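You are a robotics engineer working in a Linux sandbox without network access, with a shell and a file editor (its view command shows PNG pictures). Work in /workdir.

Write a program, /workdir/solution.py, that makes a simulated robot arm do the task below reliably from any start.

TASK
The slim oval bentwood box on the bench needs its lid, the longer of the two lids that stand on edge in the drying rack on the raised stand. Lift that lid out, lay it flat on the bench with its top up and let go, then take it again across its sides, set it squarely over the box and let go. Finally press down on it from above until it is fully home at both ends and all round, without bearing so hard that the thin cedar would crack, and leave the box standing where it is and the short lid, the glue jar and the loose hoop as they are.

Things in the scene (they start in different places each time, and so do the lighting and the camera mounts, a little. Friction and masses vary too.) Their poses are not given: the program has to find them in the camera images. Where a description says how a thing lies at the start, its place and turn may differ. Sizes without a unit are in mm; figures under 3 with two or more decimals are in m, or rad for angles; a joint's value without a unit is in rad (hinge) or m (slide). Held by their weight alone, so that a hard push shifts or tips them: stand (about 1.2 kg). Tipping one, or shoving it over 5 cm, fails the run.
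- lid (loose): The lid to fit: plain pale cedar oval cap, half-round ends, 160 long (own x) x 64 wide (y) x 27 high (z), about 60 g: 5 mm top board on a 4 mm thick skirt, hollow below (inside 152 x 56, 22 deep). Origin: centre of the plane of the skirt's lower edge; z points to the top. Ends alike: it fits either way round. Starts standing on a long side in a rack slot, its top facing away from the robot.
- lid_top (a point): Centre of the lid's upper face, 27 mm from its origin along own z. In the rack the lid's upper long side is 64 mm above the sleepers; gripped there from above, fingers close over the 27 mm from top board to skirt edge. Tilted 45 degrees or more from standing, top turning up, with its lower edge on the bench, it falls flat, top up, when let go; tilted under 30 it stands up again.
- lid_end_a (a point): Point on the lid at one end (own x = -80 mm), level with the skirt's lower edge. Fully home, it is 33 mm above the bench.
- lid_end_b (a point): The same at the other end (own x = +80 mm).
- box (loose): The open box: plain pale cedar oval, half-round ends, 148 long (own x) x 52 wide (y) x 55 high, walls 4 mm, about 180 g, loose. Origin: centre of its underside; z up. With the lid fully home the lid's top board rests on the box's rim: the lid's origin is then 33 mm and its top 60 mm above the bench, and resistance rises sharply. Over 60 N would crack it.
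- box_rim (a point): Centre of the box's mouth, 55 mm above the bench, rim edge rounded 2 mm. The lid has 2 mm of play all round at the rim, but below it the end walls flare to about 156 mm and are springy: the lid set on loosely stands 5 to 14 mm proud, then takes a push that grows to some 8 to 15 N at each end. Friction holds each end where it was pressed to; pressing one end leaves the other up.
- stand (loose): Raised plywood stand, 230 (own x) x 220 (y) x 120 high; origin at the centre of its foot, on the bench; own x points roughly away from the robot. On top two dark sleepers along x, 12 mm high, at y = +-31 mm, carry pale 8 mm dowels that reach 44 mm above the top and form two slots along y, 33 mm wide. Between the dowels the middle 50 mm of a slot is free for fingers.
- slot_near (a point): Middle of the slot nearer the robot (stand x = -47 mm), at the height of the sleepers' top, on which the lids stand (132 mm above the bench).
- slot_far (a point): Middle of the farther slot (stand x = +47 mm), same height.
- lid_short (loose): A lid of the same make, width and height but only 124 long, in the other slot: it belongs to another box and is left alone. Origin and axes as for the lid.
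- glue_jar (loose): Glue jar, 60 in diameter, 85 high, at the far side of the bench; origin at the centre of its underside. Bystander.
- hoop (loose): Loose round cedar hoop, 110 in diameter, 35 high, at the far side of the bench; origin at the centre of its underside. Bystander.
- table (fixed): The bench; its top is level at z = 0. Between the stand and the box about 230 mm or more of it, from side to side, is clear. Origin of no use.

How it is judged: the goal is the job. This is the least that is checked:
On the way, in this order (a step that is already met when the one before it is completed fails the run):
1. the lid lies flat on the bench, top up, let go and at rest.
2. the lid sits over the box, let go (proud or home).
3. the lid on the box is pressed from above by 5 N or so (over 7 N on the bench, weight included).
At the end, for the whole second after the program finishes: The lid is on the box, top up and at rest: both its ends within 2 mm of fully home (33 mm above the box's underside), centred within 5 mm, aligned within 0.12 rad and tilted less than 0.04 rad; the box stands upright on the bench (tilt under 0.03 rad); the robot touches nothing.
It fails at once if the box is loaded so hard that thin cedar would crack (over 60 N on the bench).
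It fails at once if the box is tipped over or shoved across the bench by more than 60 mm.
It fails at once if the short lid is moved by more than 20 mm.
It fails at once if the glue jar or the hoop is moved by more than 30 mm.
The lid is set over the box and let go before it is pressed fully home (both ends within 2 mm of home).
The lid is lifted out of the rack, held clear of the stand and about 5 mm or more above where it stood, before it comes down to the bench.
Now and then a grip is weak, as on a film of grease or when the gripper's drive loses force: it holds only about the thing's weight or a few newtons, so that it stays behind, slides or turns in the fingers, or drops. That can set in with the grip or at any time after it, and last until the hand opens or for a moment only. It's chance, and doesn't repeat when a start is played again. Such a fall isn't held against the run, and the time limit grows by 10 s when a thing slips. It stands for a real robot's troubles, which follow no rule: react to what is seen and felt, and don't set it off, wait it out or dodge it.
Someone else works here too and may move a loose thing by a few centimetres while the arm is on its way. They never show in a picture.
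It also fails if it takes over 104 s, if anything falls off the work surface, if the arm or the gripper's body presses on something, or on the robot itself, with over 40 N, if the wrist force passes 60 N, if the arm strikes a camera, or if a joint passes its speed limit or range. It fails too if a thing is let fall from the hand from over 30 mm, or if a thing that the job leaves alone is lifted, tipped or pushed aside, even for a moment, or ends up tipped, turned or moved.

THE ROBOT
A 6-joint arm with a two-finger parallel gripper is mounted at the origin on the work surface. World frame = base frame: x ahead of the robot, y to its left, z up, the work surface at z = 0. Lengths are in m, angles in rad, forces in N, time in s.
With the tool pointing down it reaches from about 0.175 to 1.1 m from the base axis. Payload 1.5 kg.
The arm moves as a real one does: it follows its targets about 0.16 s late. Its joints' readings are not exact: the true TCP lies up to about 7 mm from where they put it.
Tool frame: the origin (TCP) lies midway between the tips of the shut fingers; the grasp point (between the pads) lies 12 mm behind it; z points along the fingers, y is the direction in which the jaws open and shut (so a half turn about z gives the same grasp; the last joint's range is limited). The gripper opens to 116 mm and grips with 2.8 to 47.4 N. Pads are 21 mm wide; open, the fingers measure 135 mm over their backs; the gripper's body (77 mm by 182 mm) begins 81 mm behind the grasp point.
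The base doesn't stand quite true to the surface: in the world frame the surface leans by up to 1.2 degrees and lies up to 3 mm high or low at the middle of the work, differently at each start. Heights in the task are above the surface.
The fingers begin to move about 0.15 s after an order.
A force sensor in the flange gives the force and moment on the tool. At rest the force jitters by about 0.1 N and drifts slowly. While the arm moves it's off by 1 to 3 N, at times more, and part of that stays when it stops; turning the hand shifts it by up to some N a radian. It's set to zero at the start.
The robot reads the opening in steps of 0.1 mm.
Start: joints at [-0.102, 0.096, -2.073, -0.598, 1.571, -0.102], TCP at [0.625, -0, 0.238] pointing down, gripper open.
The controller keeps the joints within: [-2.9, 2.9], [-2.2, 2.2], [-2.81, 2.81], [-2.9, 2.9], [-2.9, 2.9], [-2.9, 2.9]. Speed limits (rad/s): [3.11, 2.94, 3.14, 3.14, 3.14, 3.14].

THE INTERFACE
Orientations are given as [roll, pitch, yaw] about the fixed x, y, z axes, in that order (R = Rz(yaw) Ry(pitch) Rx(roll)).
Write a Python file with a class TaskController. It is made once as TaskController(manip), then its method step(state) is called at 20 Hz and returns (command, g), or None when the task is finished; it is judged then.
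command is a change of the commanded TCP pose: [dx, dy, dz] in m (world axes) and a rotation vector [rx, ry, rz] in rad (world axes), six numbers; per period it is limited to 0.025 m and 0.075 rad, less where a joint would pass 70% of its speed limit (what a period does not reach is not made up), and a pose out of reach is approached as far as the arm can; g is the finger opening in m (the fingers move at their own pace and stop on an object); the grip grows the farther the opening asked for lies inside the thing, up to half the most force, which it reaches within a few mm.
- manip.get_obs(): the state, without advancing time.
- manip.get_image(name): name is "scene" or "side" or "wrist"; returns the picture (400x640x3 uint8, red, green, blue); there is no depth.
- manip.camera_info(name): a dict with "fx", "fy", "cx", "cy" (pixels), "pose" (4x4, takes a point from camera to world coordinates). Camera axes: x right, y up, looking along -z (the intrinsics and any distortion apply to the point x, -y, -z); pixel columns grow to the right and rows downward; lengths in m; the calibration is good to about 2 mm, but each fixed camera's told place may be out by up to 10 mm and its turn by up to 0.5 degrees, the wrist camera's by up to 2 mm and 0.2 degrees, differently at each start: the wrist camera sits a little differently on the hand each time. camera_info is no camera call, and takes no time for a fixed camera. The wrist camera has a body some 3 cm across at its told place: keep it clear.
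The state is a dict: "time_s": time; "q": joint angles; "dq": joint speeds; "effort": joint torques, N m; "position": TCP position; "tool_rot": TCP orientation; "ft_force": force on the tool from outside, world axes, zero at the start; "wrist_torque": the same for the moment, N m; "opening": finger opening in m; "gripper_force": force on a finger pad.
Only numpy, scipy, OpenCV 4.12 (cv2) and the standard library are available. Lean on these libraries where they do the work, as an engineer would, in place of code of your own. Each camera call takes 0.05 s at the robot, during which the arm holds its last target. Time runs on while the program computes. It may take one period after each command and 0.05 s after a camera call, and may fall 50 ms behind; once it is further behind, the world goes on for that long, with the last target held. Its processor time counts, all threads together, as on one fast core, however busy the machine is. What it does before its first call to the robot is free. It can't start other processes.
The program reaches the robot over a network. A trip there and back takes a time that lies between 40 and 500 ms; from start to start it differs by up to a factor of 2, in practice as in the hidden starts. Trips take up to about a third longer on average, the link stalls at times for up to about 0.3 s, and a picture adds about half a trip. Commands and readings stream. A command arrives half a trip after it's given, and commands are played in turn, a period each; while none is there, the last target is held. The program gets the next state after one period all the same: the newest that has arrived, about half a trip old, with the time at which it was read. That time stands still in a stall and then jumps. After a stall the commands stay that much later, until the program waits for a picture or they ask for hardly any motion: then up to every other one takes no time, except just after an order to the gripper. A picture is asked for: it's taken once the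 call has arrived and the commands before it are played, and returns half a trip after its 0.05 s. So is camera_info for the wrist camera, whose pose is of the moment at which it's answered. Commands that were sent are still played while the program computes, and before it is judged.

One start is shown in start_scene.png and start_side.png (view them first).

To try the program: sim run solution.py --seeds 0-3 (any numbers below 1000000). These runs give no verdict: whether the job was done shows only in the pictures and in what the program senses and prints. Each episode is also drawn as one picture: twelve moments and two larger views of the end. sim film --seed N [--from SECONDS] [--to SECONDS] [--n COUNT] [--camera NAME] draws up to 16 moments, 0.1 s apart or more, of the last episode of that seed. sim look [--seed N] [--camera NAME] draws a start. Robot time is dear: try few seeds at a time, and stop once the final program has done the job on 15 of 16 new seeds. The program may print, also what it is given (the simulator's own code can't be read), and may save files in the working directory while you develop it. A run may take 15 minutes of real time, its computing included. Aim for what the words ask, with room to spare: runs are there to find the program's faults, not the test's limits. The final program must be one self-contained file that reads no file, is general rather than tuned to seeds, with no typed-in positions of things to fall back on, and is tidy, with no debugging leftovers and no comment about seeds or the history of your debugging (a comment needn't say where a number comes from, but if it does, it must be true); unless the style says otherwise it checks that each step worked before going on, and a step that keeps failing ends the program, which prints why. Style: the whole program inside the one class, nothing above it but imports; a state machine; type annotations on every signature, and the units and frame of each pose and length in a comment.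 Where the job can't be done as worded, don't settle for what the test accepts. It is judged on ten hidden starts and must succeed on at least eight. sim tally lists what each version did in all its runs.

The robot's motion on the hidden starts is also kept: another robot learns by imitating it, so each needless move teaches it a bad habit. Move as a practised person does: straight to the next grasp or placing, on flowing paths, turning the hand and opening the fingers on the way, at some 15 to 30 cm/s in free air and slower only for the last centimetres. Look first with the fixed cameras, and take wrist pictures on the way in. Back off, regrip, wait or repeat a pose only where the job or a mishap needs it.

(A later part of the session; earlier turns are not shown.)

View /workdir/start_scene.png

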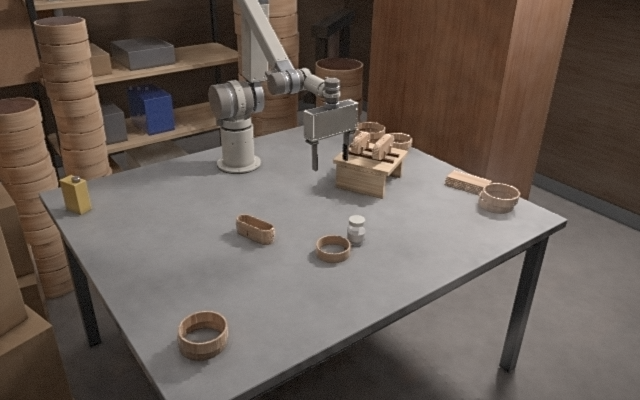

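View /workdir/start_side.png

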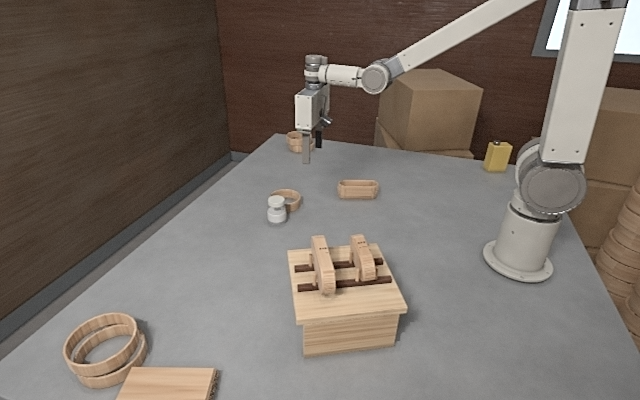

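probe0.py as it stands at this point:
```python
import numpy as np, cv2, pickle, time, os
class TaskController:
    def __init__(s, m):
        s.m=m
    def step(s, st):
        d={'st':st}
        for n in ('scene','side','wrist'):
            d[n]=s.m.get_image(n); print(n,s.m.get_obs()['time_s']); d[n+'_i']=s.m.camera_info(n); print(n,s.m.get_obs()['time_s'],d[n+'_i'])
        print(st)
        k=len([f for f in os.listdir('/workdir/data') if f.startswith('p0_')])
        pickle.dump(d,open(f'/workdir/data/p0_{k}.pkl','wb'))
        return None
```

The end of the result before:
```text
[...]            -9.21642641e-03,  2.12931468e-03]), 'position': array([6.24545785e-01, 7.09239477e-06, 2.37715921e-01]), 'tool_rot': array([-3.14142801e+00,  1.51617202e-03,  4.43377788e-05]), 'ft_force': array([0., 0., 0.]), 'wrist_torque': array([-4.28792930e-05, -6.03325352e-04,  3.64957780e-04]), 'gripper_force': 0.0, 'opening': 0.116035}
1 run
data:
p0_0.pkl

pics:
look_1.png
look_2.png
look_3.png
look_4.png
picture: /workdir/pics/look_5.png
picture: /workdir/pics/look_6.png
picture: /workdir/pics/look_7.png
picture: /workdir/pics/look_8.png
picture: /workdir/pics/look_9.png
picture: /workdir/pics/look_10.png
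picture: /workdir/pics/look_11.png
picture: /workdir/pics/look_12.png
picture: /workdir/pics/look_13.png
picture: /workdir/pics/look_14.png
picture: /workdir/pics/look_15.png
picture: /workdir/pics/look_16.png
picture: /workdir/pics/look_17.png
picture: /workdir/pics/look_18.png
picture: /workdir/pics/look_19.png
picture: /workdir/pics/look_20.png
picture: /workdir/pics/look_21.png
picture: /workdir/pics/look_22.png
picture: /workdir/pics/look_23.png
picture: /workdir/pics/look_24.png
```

```bash
cd /workdir; cat > mont.py <<'E'
import cv2,numpy as np,sys
def mont(ims,c,out):
    while len(ims)%c: ims.append(np.zeros_like(ims[0]))
    cv2.imwrite(out,np.vstack([np.hstack(ims[i:i+c]) for i in range(0,len(ims),c)]))
E
python3 -c "
from mont import *
import pickle
mont([cv2.imread(f'pics/look_{i}.png') for i in range(13,25)],3,'a.png')
mont([cv2.resize(cv2.imread(f'pics/look_{i}.png')[80:300,170:490],None,fx=2,fy=2) for i in range(1,13)],3,'b.png')
d=pickle.load(open('data/p0_0.pkl','rb'));cv2.imwrite('c.png',cv2.resize(d['wrist'][:,:,::-1],None,fx=2,fy=2))
"
```

View /workdir/a.png

View /workdir/b.png

View /workdir/c.png

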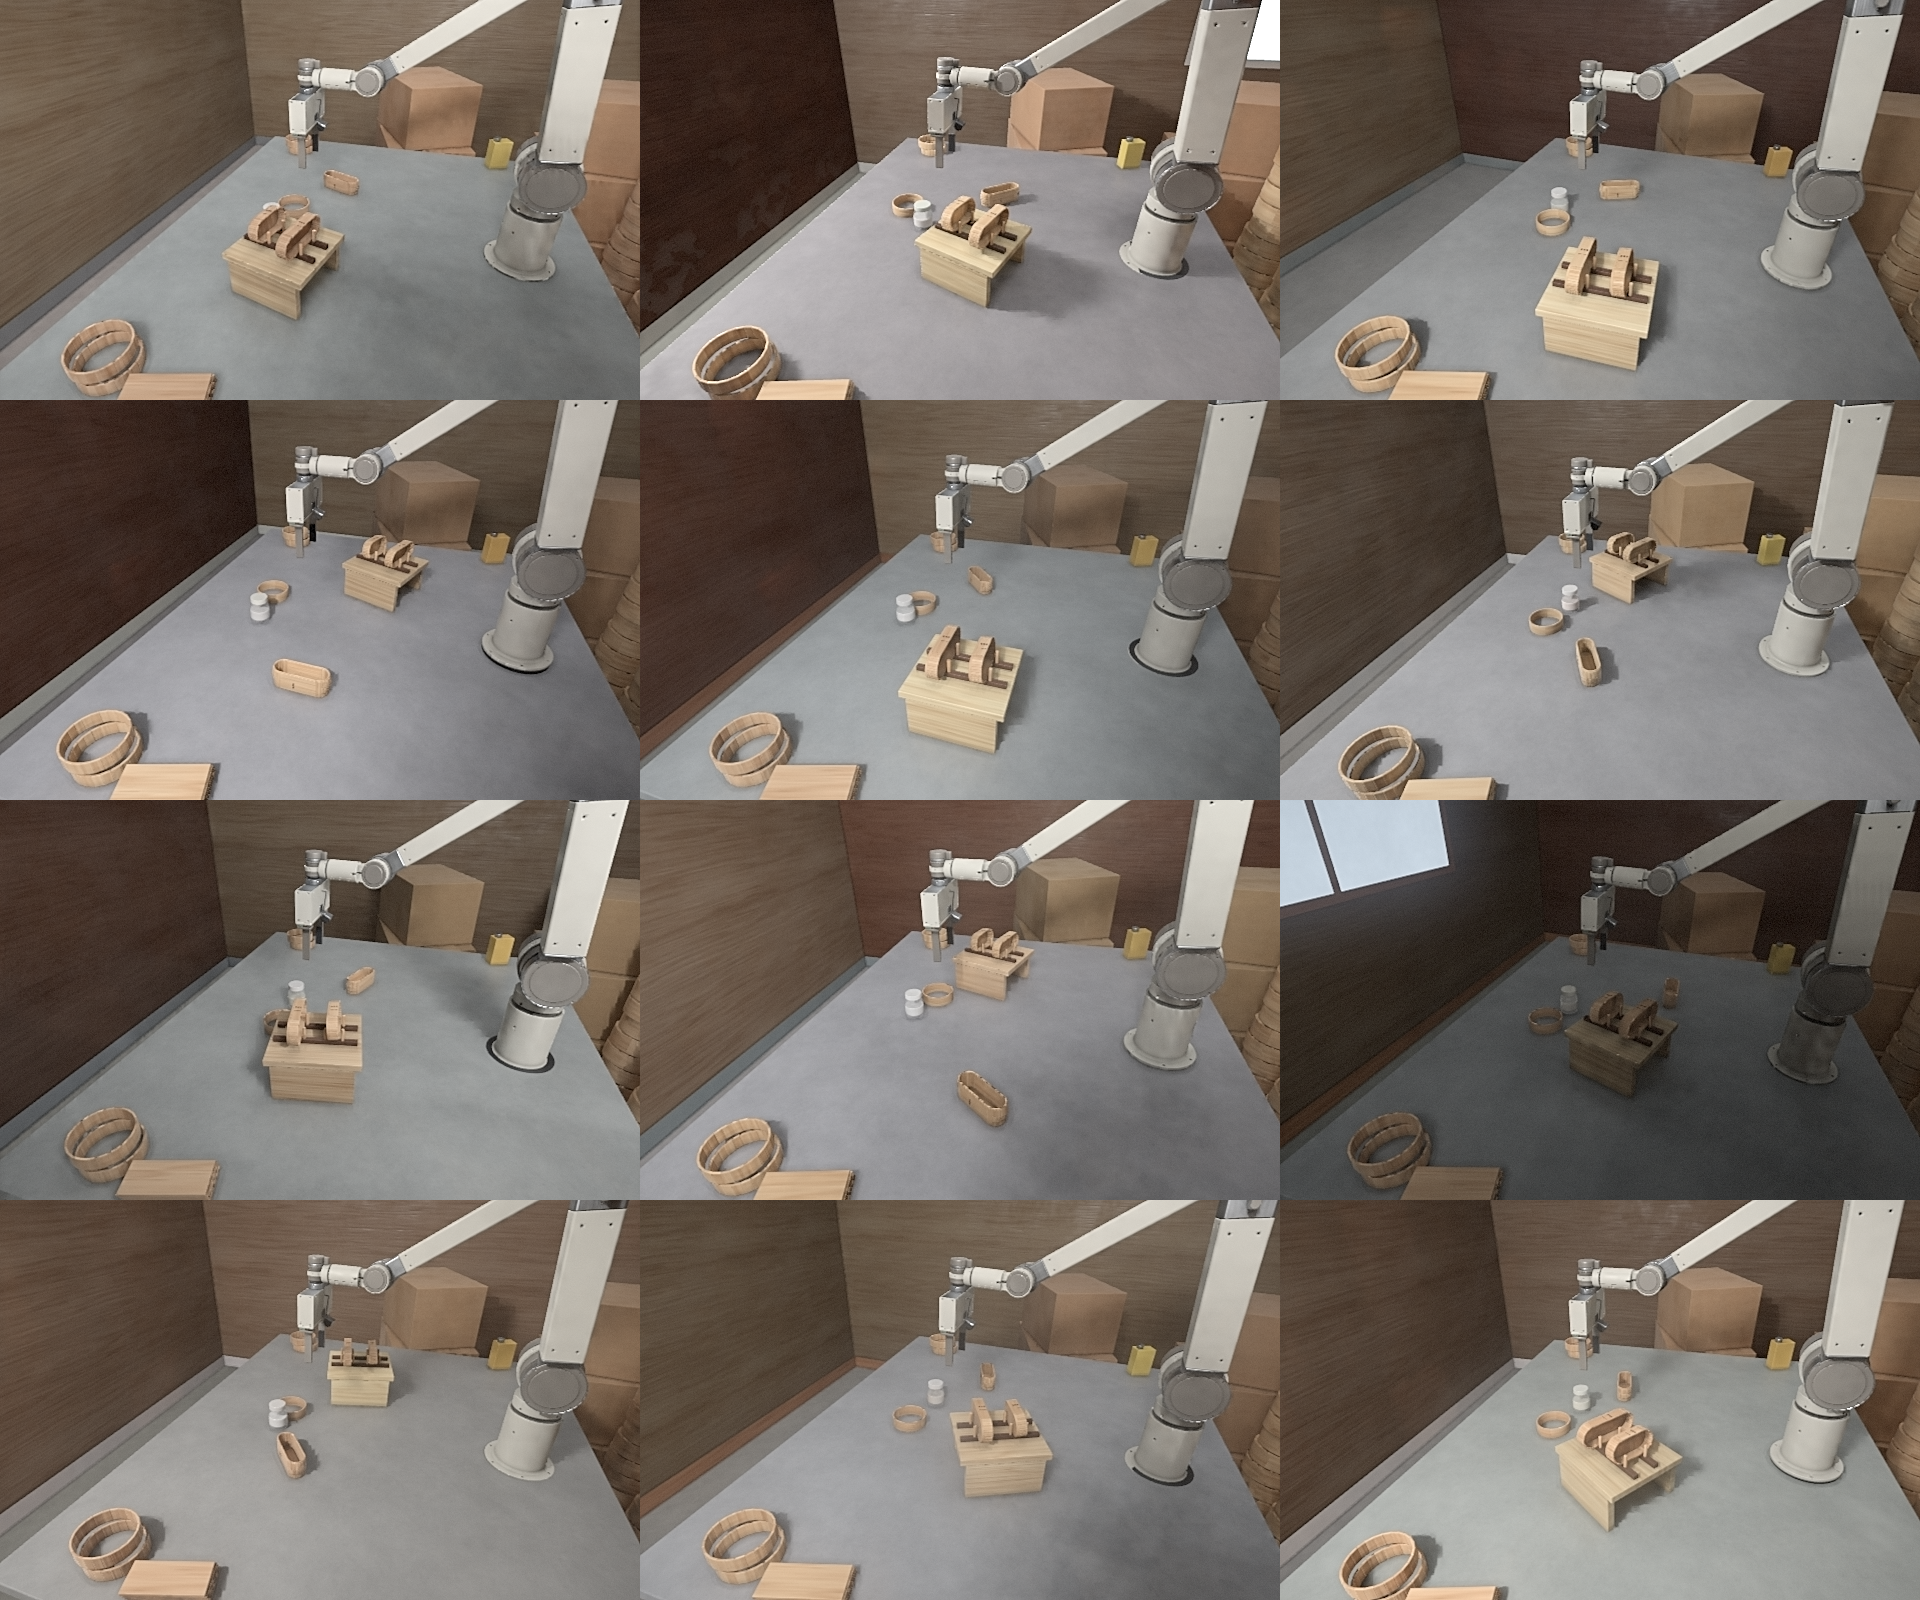

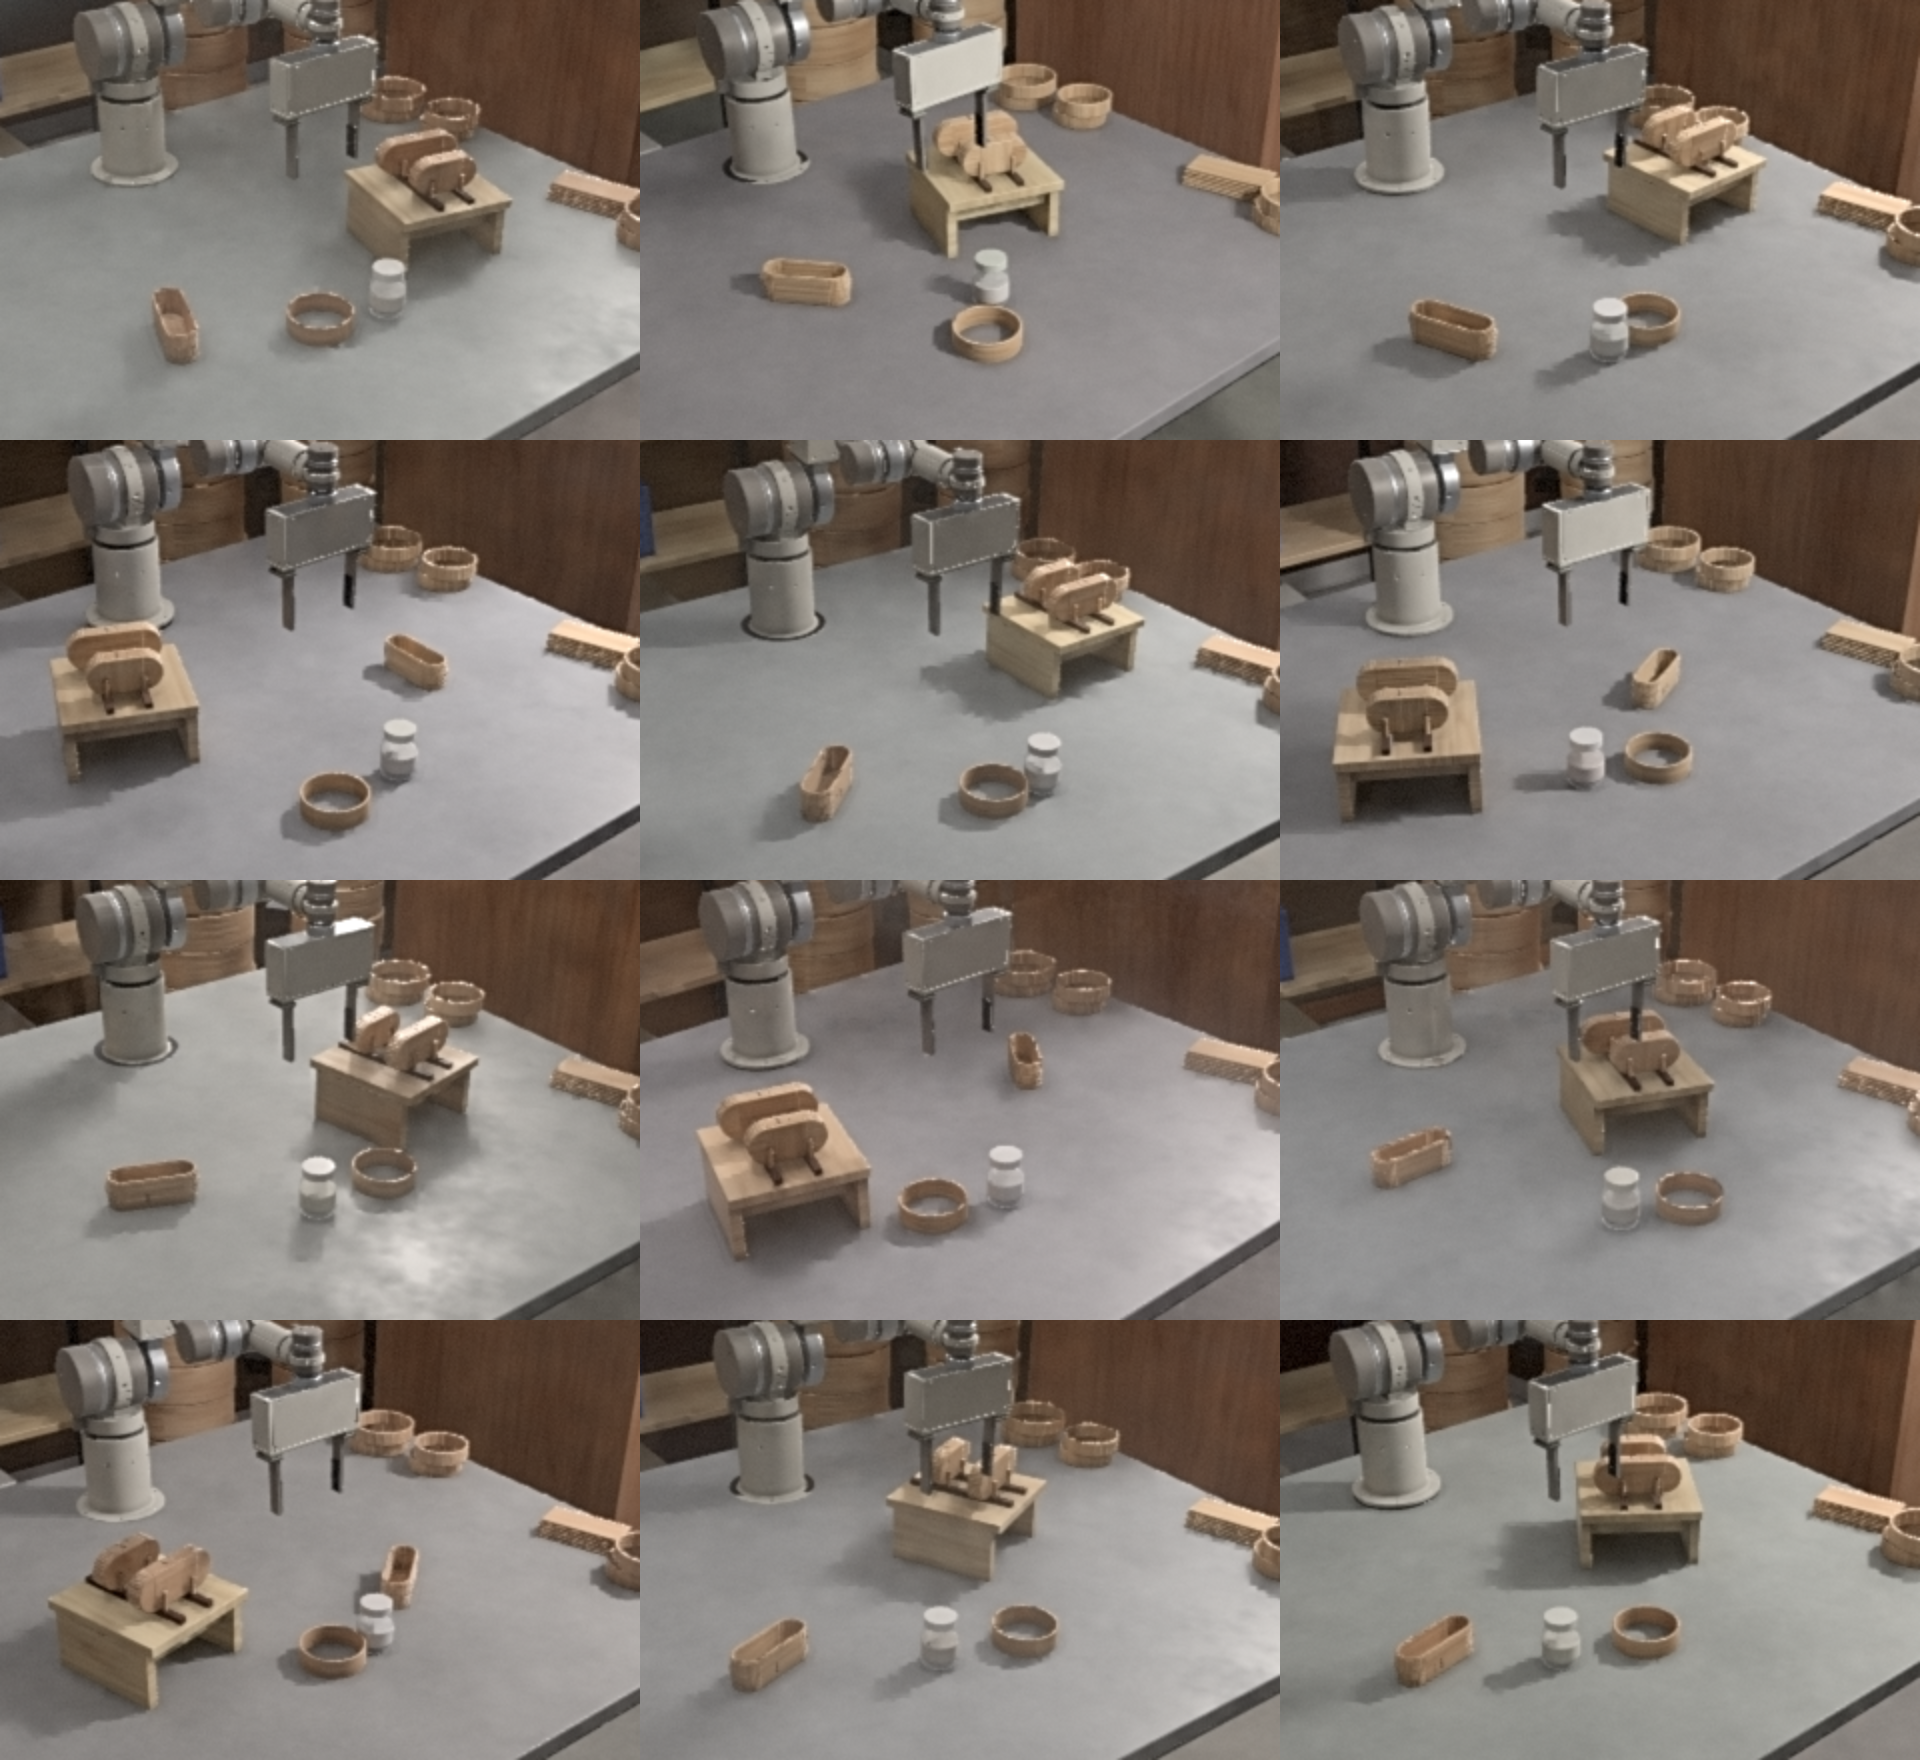

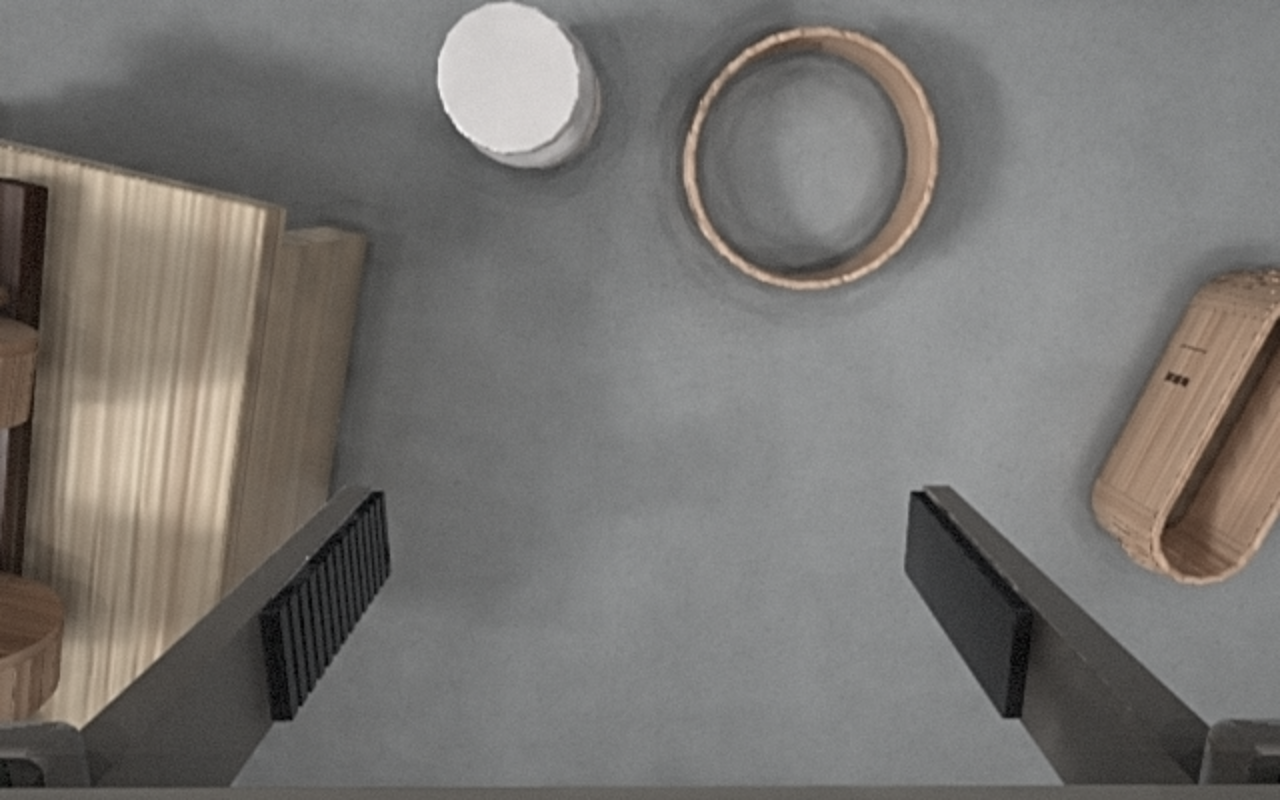

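```bash
cd /workdir; sed -i 's/; print([^;]*;/;/; s/; print(n.*$//; /print(st)/d' probe0.py; sed -i "s/d={'st':st}/d={'st':st}/; s/        return None/        print(k, s.m.get_obs()['time_s']); return None/" probe0.py; cat probe0.py; for s in 1 2 3 4 5 6 7 8 9 10 11; do sim run probe0.py --seeds $s | grep -v peaks | tr '\n' ' '; echo; done; ls data
python3 -c "
from mont import *
import pickle
D=[pickle.load(open(f'data/p0_{i}.pkl','rb')) for i in range(12)]
mont([d['wrist'][:,:,::-1] for d in D],3,'a.png')
mont([cv2.resize(D[i]['side'][200:380,200:440,::-1],None,fx=4,fy=4,interpolation=cv2.INTER_CUBIC) for i in (2,4,11,8)],2,'b.png')
"
```

View /workdir/a.png

View /workdir/b.png

```text
import numpy as np, cv2, pickle, time, os
class TaskController:
    def __init__(s, m):
        s.m=m
    def step(s, st):
        d={'st':st}
        for n in ('scene','side','wrist'):
            d[n]=s.m.get_image(n); d[n+'_i']=s.m.camera_info(n)
        k=len([f for f in os.listdir('/workdir/data') if f.startswith('p0_')])
        pickle.dump(d,open(f'/workdir/data/p0_{k}.pkl','wb'))
        print(k, s.m.get_obs()['time_s']); return None
seed 1: ran (1.92 s)   printed:     1 0.5833 1 run 
seed 2: ran (2.37 s)   printed:     2 0.975 1 run 
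seed 3: ran (2.12 s)   printed:     3 0.7583 1 run 
seed 4: ran (1.97 s)   printed:     4 0.6167 1 run 
seed 5: ran (2.13 s)   printed:     5 0.7833 1 run 
seed 6: ran (2.31 s)   printed:     6 0.9333 1 run 
seed 7: ran (2.29 s)   printed:     7 0.9167 1 run 
seed 8: ran (2.23 s)   printed:     8 0.8583 1 run 
seed 9: ran (2.33 s)   printed:     9 0.9583 1 run 
seed 10: ran (1.94 s)   printed:     10 0.5917 1 run 
seed 11: ran (2.28 s)   printed:     11 0.8833 1 run 
p0_0.pkl
p0_1.pkl
p0_10.pkl
p0_11.pkl
p0_2.pkl
p0_3.pkl
p0_4.pkl
p0_5.pkl
p0_6.pkl
p0_7.pkl
p0_8.pkl
p0_9.pkl
```

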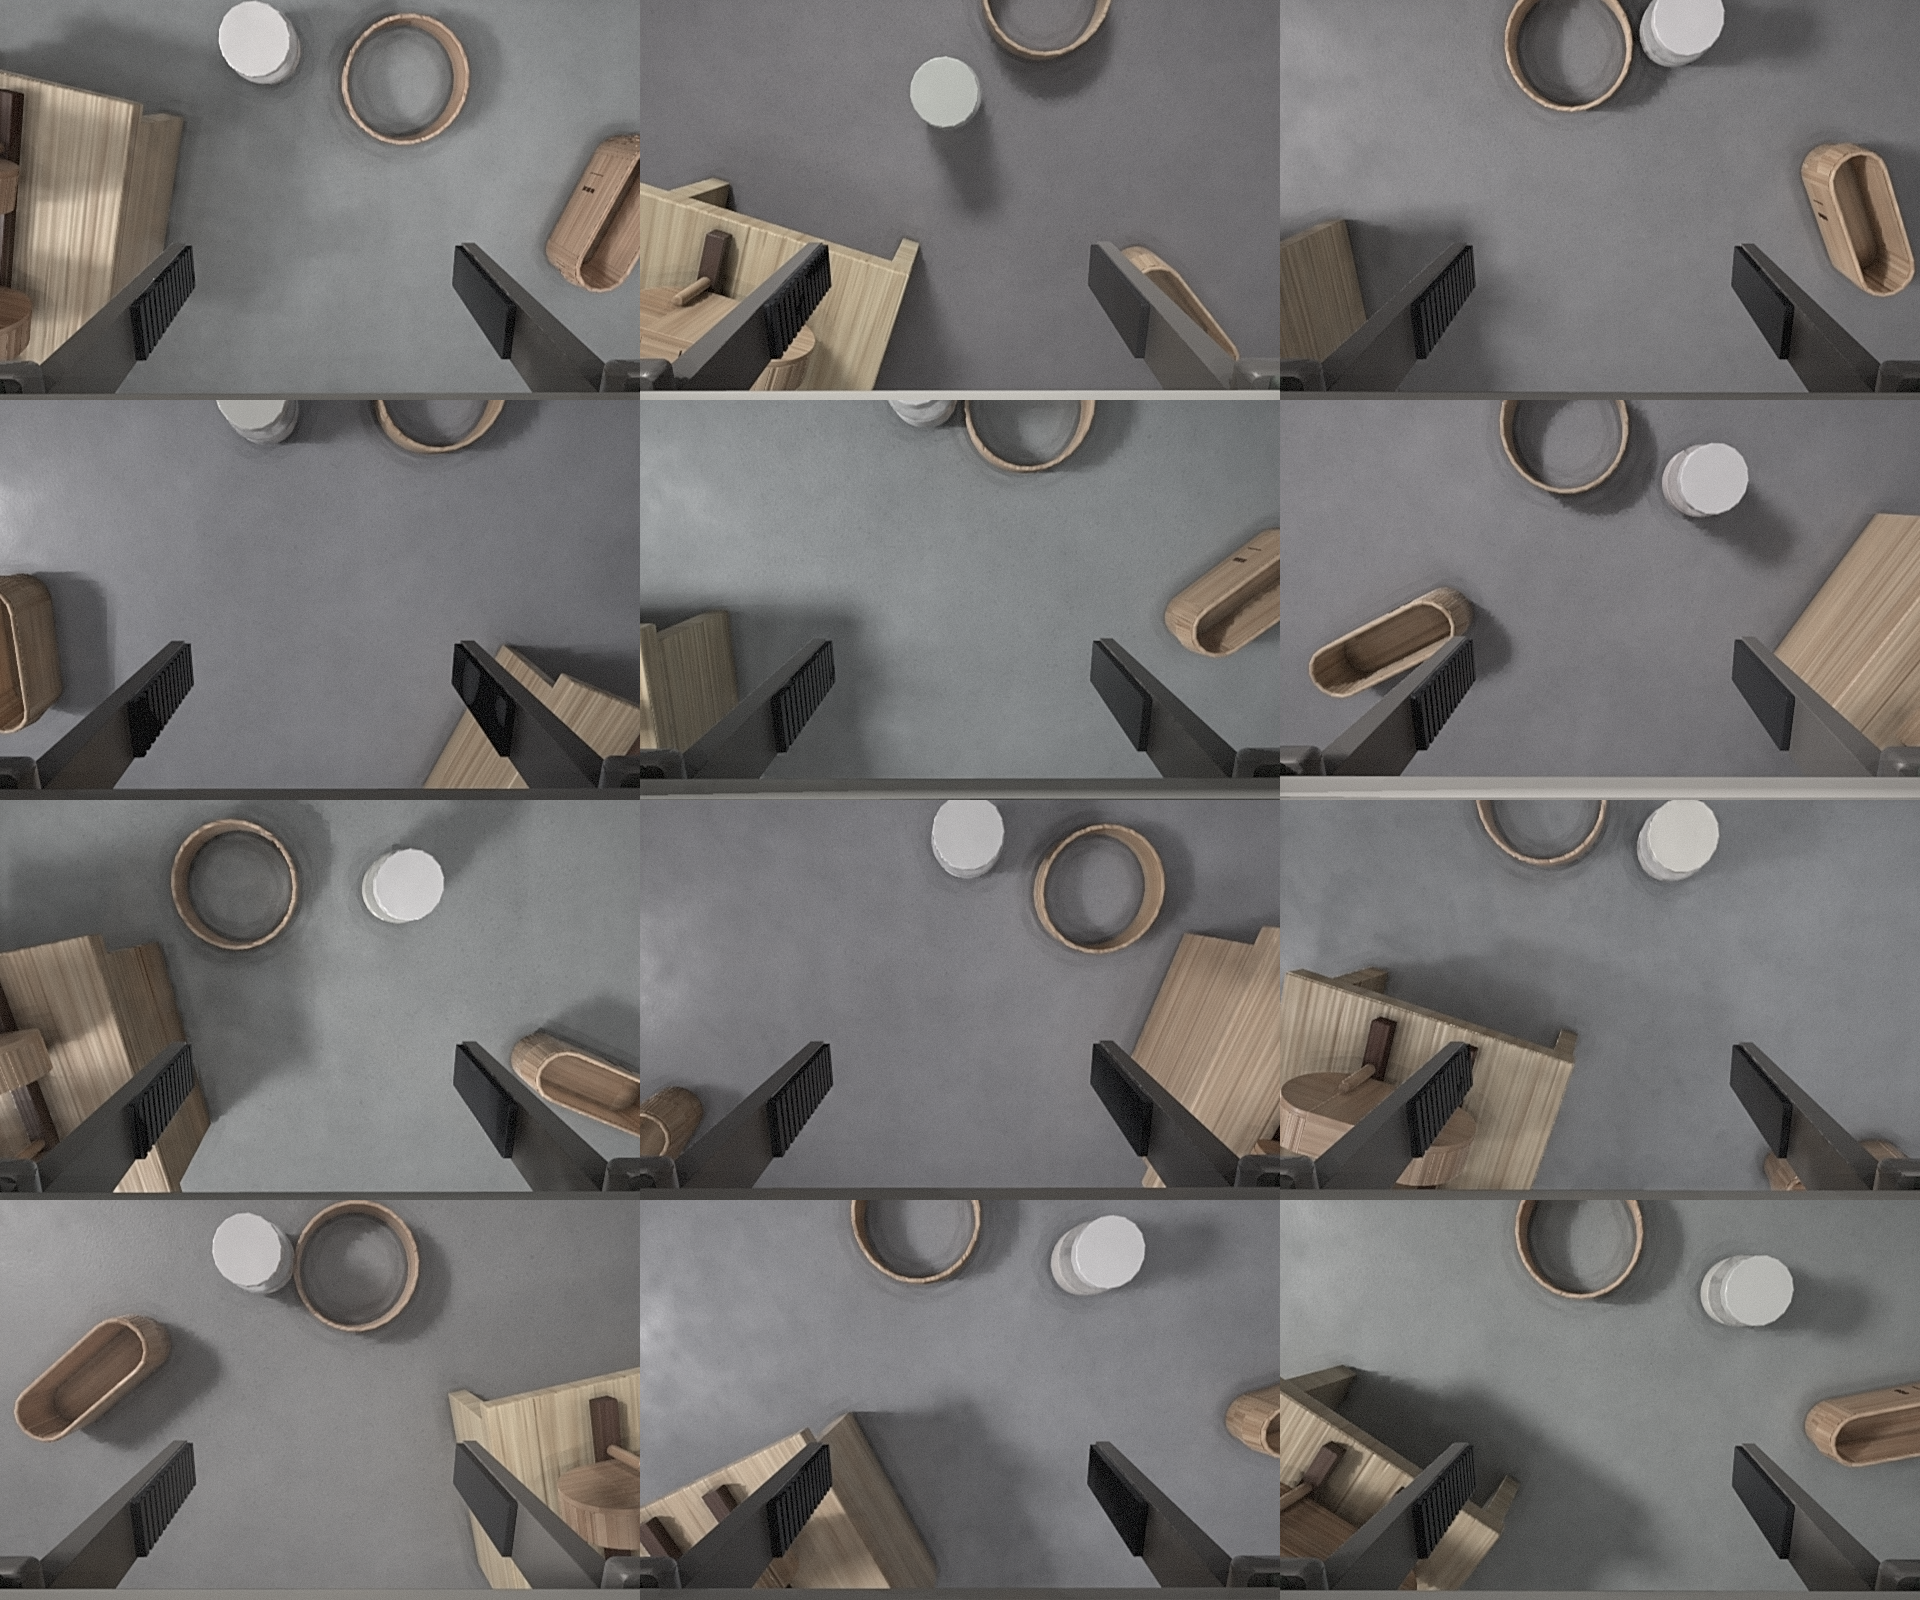

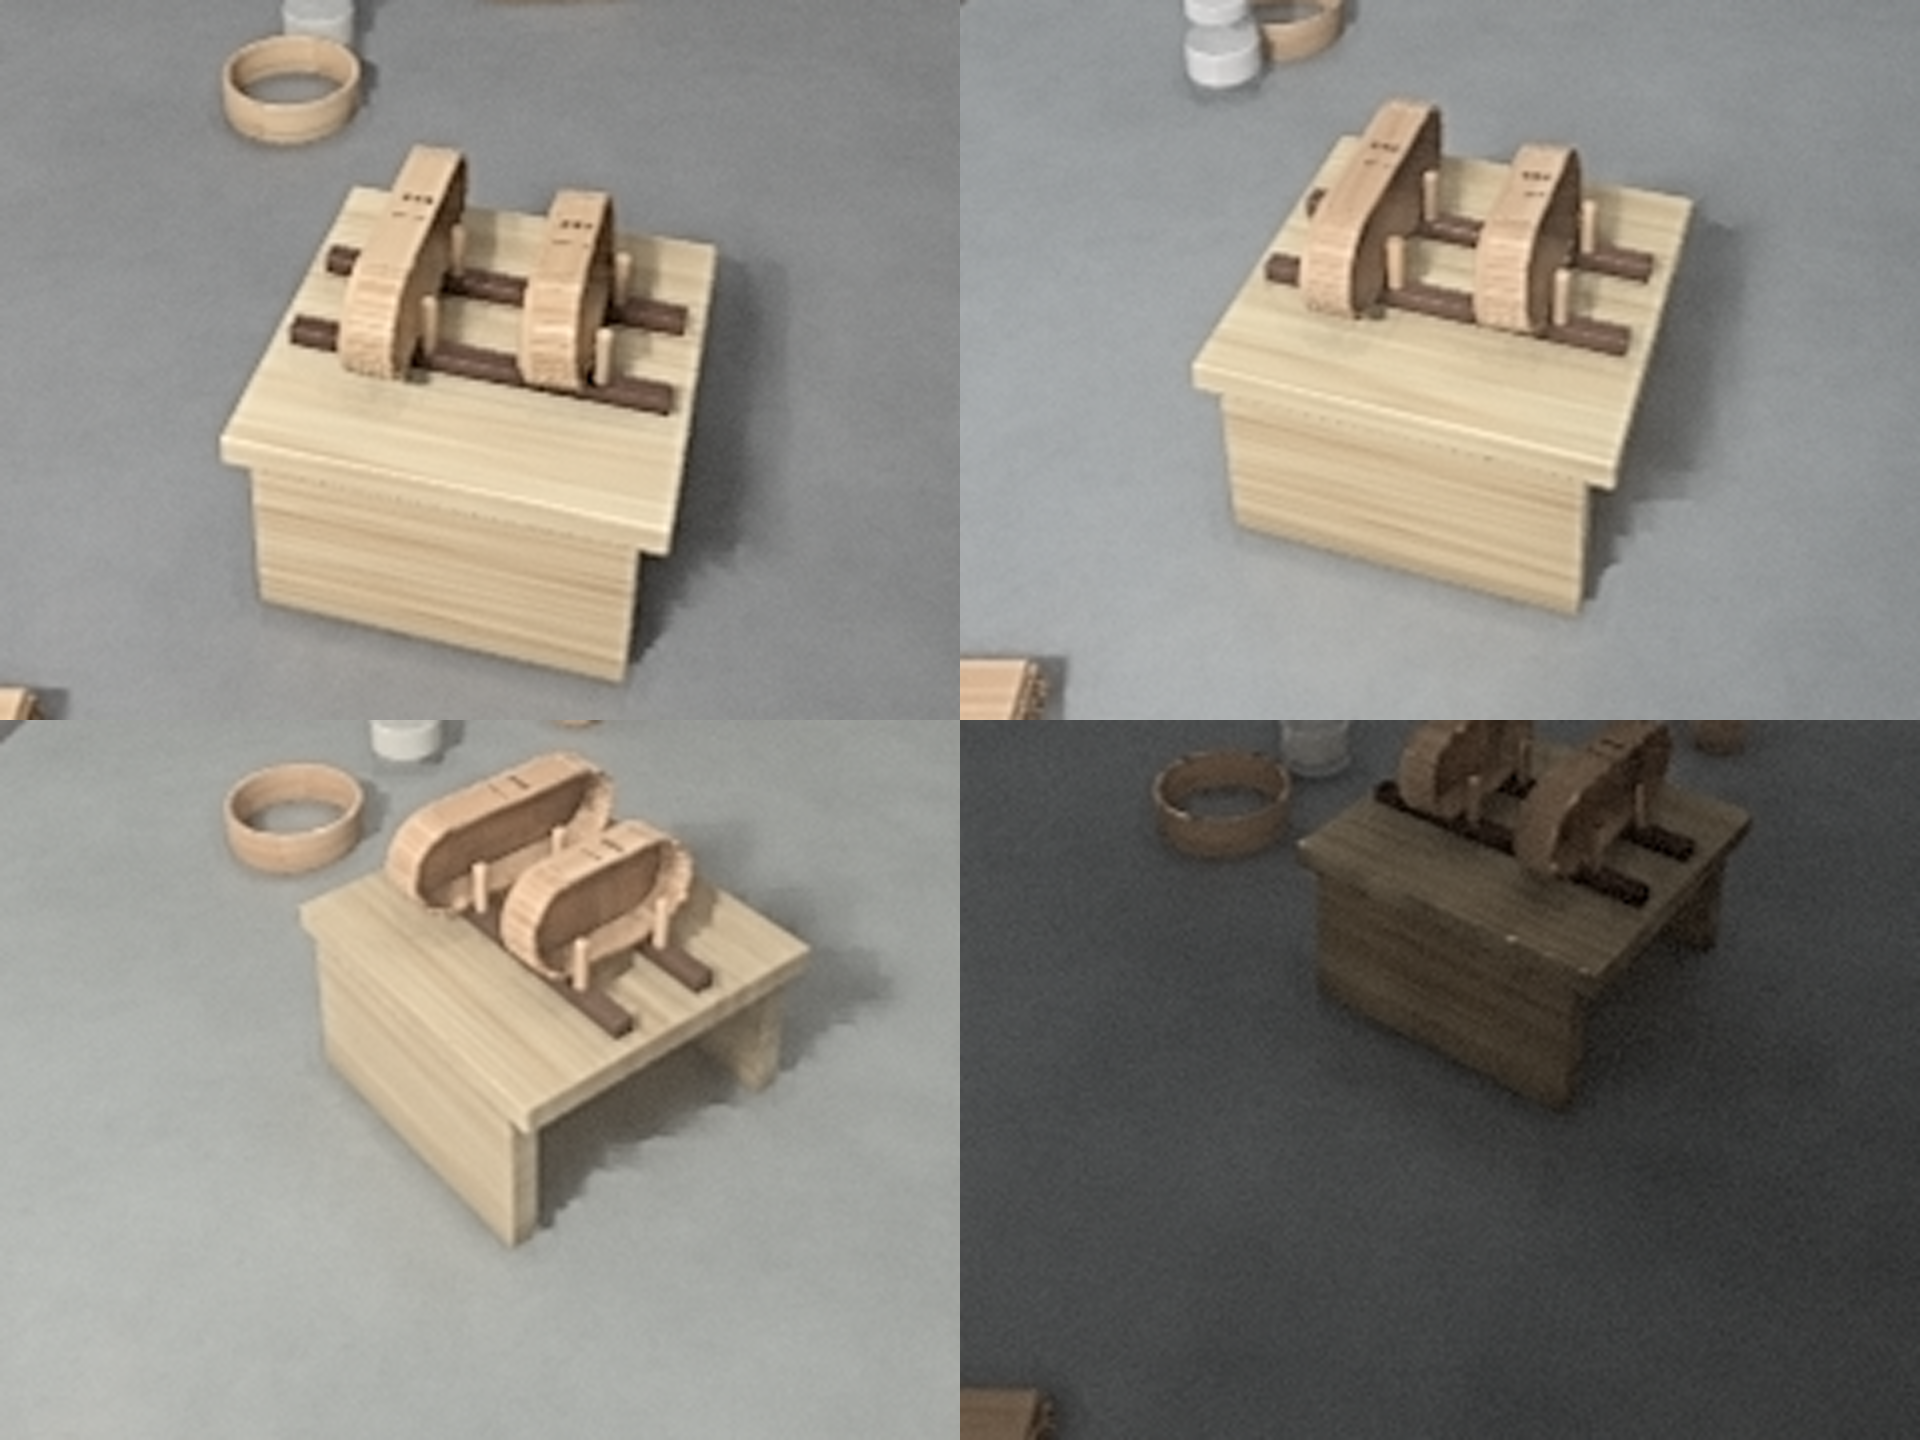

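```bash
cd /workdir; cat > t1.py <<'E'
from mont import *
import pickle
D=[pickle.load(open(f'data/p0_{i}.pkl','rb')) for i in range(12)]
def f(im):
    a=cv2.GaussianBlur(im.astype(np.float32),(0,0),0.8)+4
    w=np.log(a[...,0]/a[...,2]); h=np.log(a[...,0]/a[...,1])/np.maximum(w,.1)
    return [cv2.applyColorMap(np.clip(w*300+60,0,255).astype(np.uint8),cv2.COLORMAP_TURBO),cv2.applyColorMap(np.clip(h*300*(w>.15),0,255).astype(np.uint8),cv2.COLORMAP_TURBO)]
o=[]
for i in (0,1,7,8,5):
    o+=[f(D[i]['scene'])[0],f(D[i]['side'])[0],f(D[i]['side'])[1]]
mont(o,3,'a.png')
for d in D:
    from scipy.spatial.transform import Rotation as R
    T=np.eye(4);T[:3,:3]=R.from_euler('xyz',d['st']['tool_rot']).as_matrix();T[:3,3]=d['st']['position']
    M=np.linalg.inv(T)@d['wrist_i']['pose'];print(M[:3,3].round(4),R.from_matrix(M[:3,:3]).as_euler('xyz',degrees=True).round(2),[round(d['wrist_i'][k],1) for k in ('fx','cx','cy')],d['scene_i']['pose'][:3,3].round(3),list(d['wrist_i']))
E
python3 t1.py
```

View /workdir/a.png

```text
[ 0.073   0.0006 -0.179 ] [1.6579e+02 9.0000e-02 9.0030e+01] [426.4, 325.7, 202.0] [ 1.885 -1.038  1.01 ] ['fx', 'fy', 'cx', 'cy', 'pose']
[ 0.073   0.0007 -0.1791] [1.6579e+02 9.0000e-02 9.0030e+01] [426.4, 325.7, 202.0] [ 1.887 -1.004  0.996] ['fx', 'fy', 'cx', 'cy', 'pose']
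[ 0.073   0.0007 -0.1791] [1.6579e+02 9.0000e-02 9.0030e+01] [426.4, 325.7, 202.0] [ 1.853 -1.011  1.   ] ['fx', 'fy', 'cx', 'cy', 'pose']
[ 0.073   0.0007 -0.1791] [1.6579e+02 9.0000e-02 9.0030e+01] [426.4, 325.7, 202.0] [ 1.854 -1.002  1.028] ['fx', 'fy', 'cx', 'cy', 'pose']
[ 0.073   0.0007 -0.1791] [1.6579e+02 9.0000e-02 9.0030e+01] [426.4, 325.7, 202.0] [ 1.909 -1.004  1.   ] ['fx', 'fy', 'cx', 'cy', 'pose']
[ 0.073   0.0007 -0.179 ] [1.6579e+02 9.0000e-02 9.0040e+01] [426.4, 325.7, 202.0] [ 1.899 -1.02   0.996] ['fx', 'fy', 'cx', 'cy', 'pose']
[ 0.073   0.0006 -0.1791] [1.6579e+02 9.0000e-02 9.0030e+01] [426.4, 325.7, 202.0] [ 1.902 -0.999  1.004] ['fx', 'fy', 'cx', 'cy', 'pose']
[ 0.073   0.0006 -0.1791] [1.6579e+02 9.0000e-02 9.0030e+01] [426.4, 325.7, 202.0] [ 1.85  -1.033  0.989] ['fx', 'fy', 'cx', 'cy', 'pose']
[ 0.073   0.0007 -0.1791] [1.6579e+02 9.0000e-02 9.0030e+01] [426.4, 325.7, 202.0] [ 1.894 -0.984  1.003] ['fx', 'fy', 'cx', 'cy', 'pose']
[ 0.073   0.0007 -0.179 ] [1.6579e+02 9.0000e-02 9.0030e+01] [426.4, 325.7, 202.0] [ 1.867 -0.997  1.01 ] ['fx', 'fy', 'cx', 'cy', 'pose']
[ 0.073   0.0007 -0.1791] [1.6579e+02 9.0000e-02 9.0030e+01] [426.4, 325.7, 202.0] [ 1.909 -1.017  0.972] ['fx', 'fy', 'cx', 'cy', 'pose']
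[ 0.073   0.0007 -0.1791] [1.6579e+02 9.0000e-02 9.0030e+01] [426.4, 325.7, 202.0] [ 1.858 -1.004  1.038] ['fx', 'fy', 'cx', 'cy', 'pose']
```

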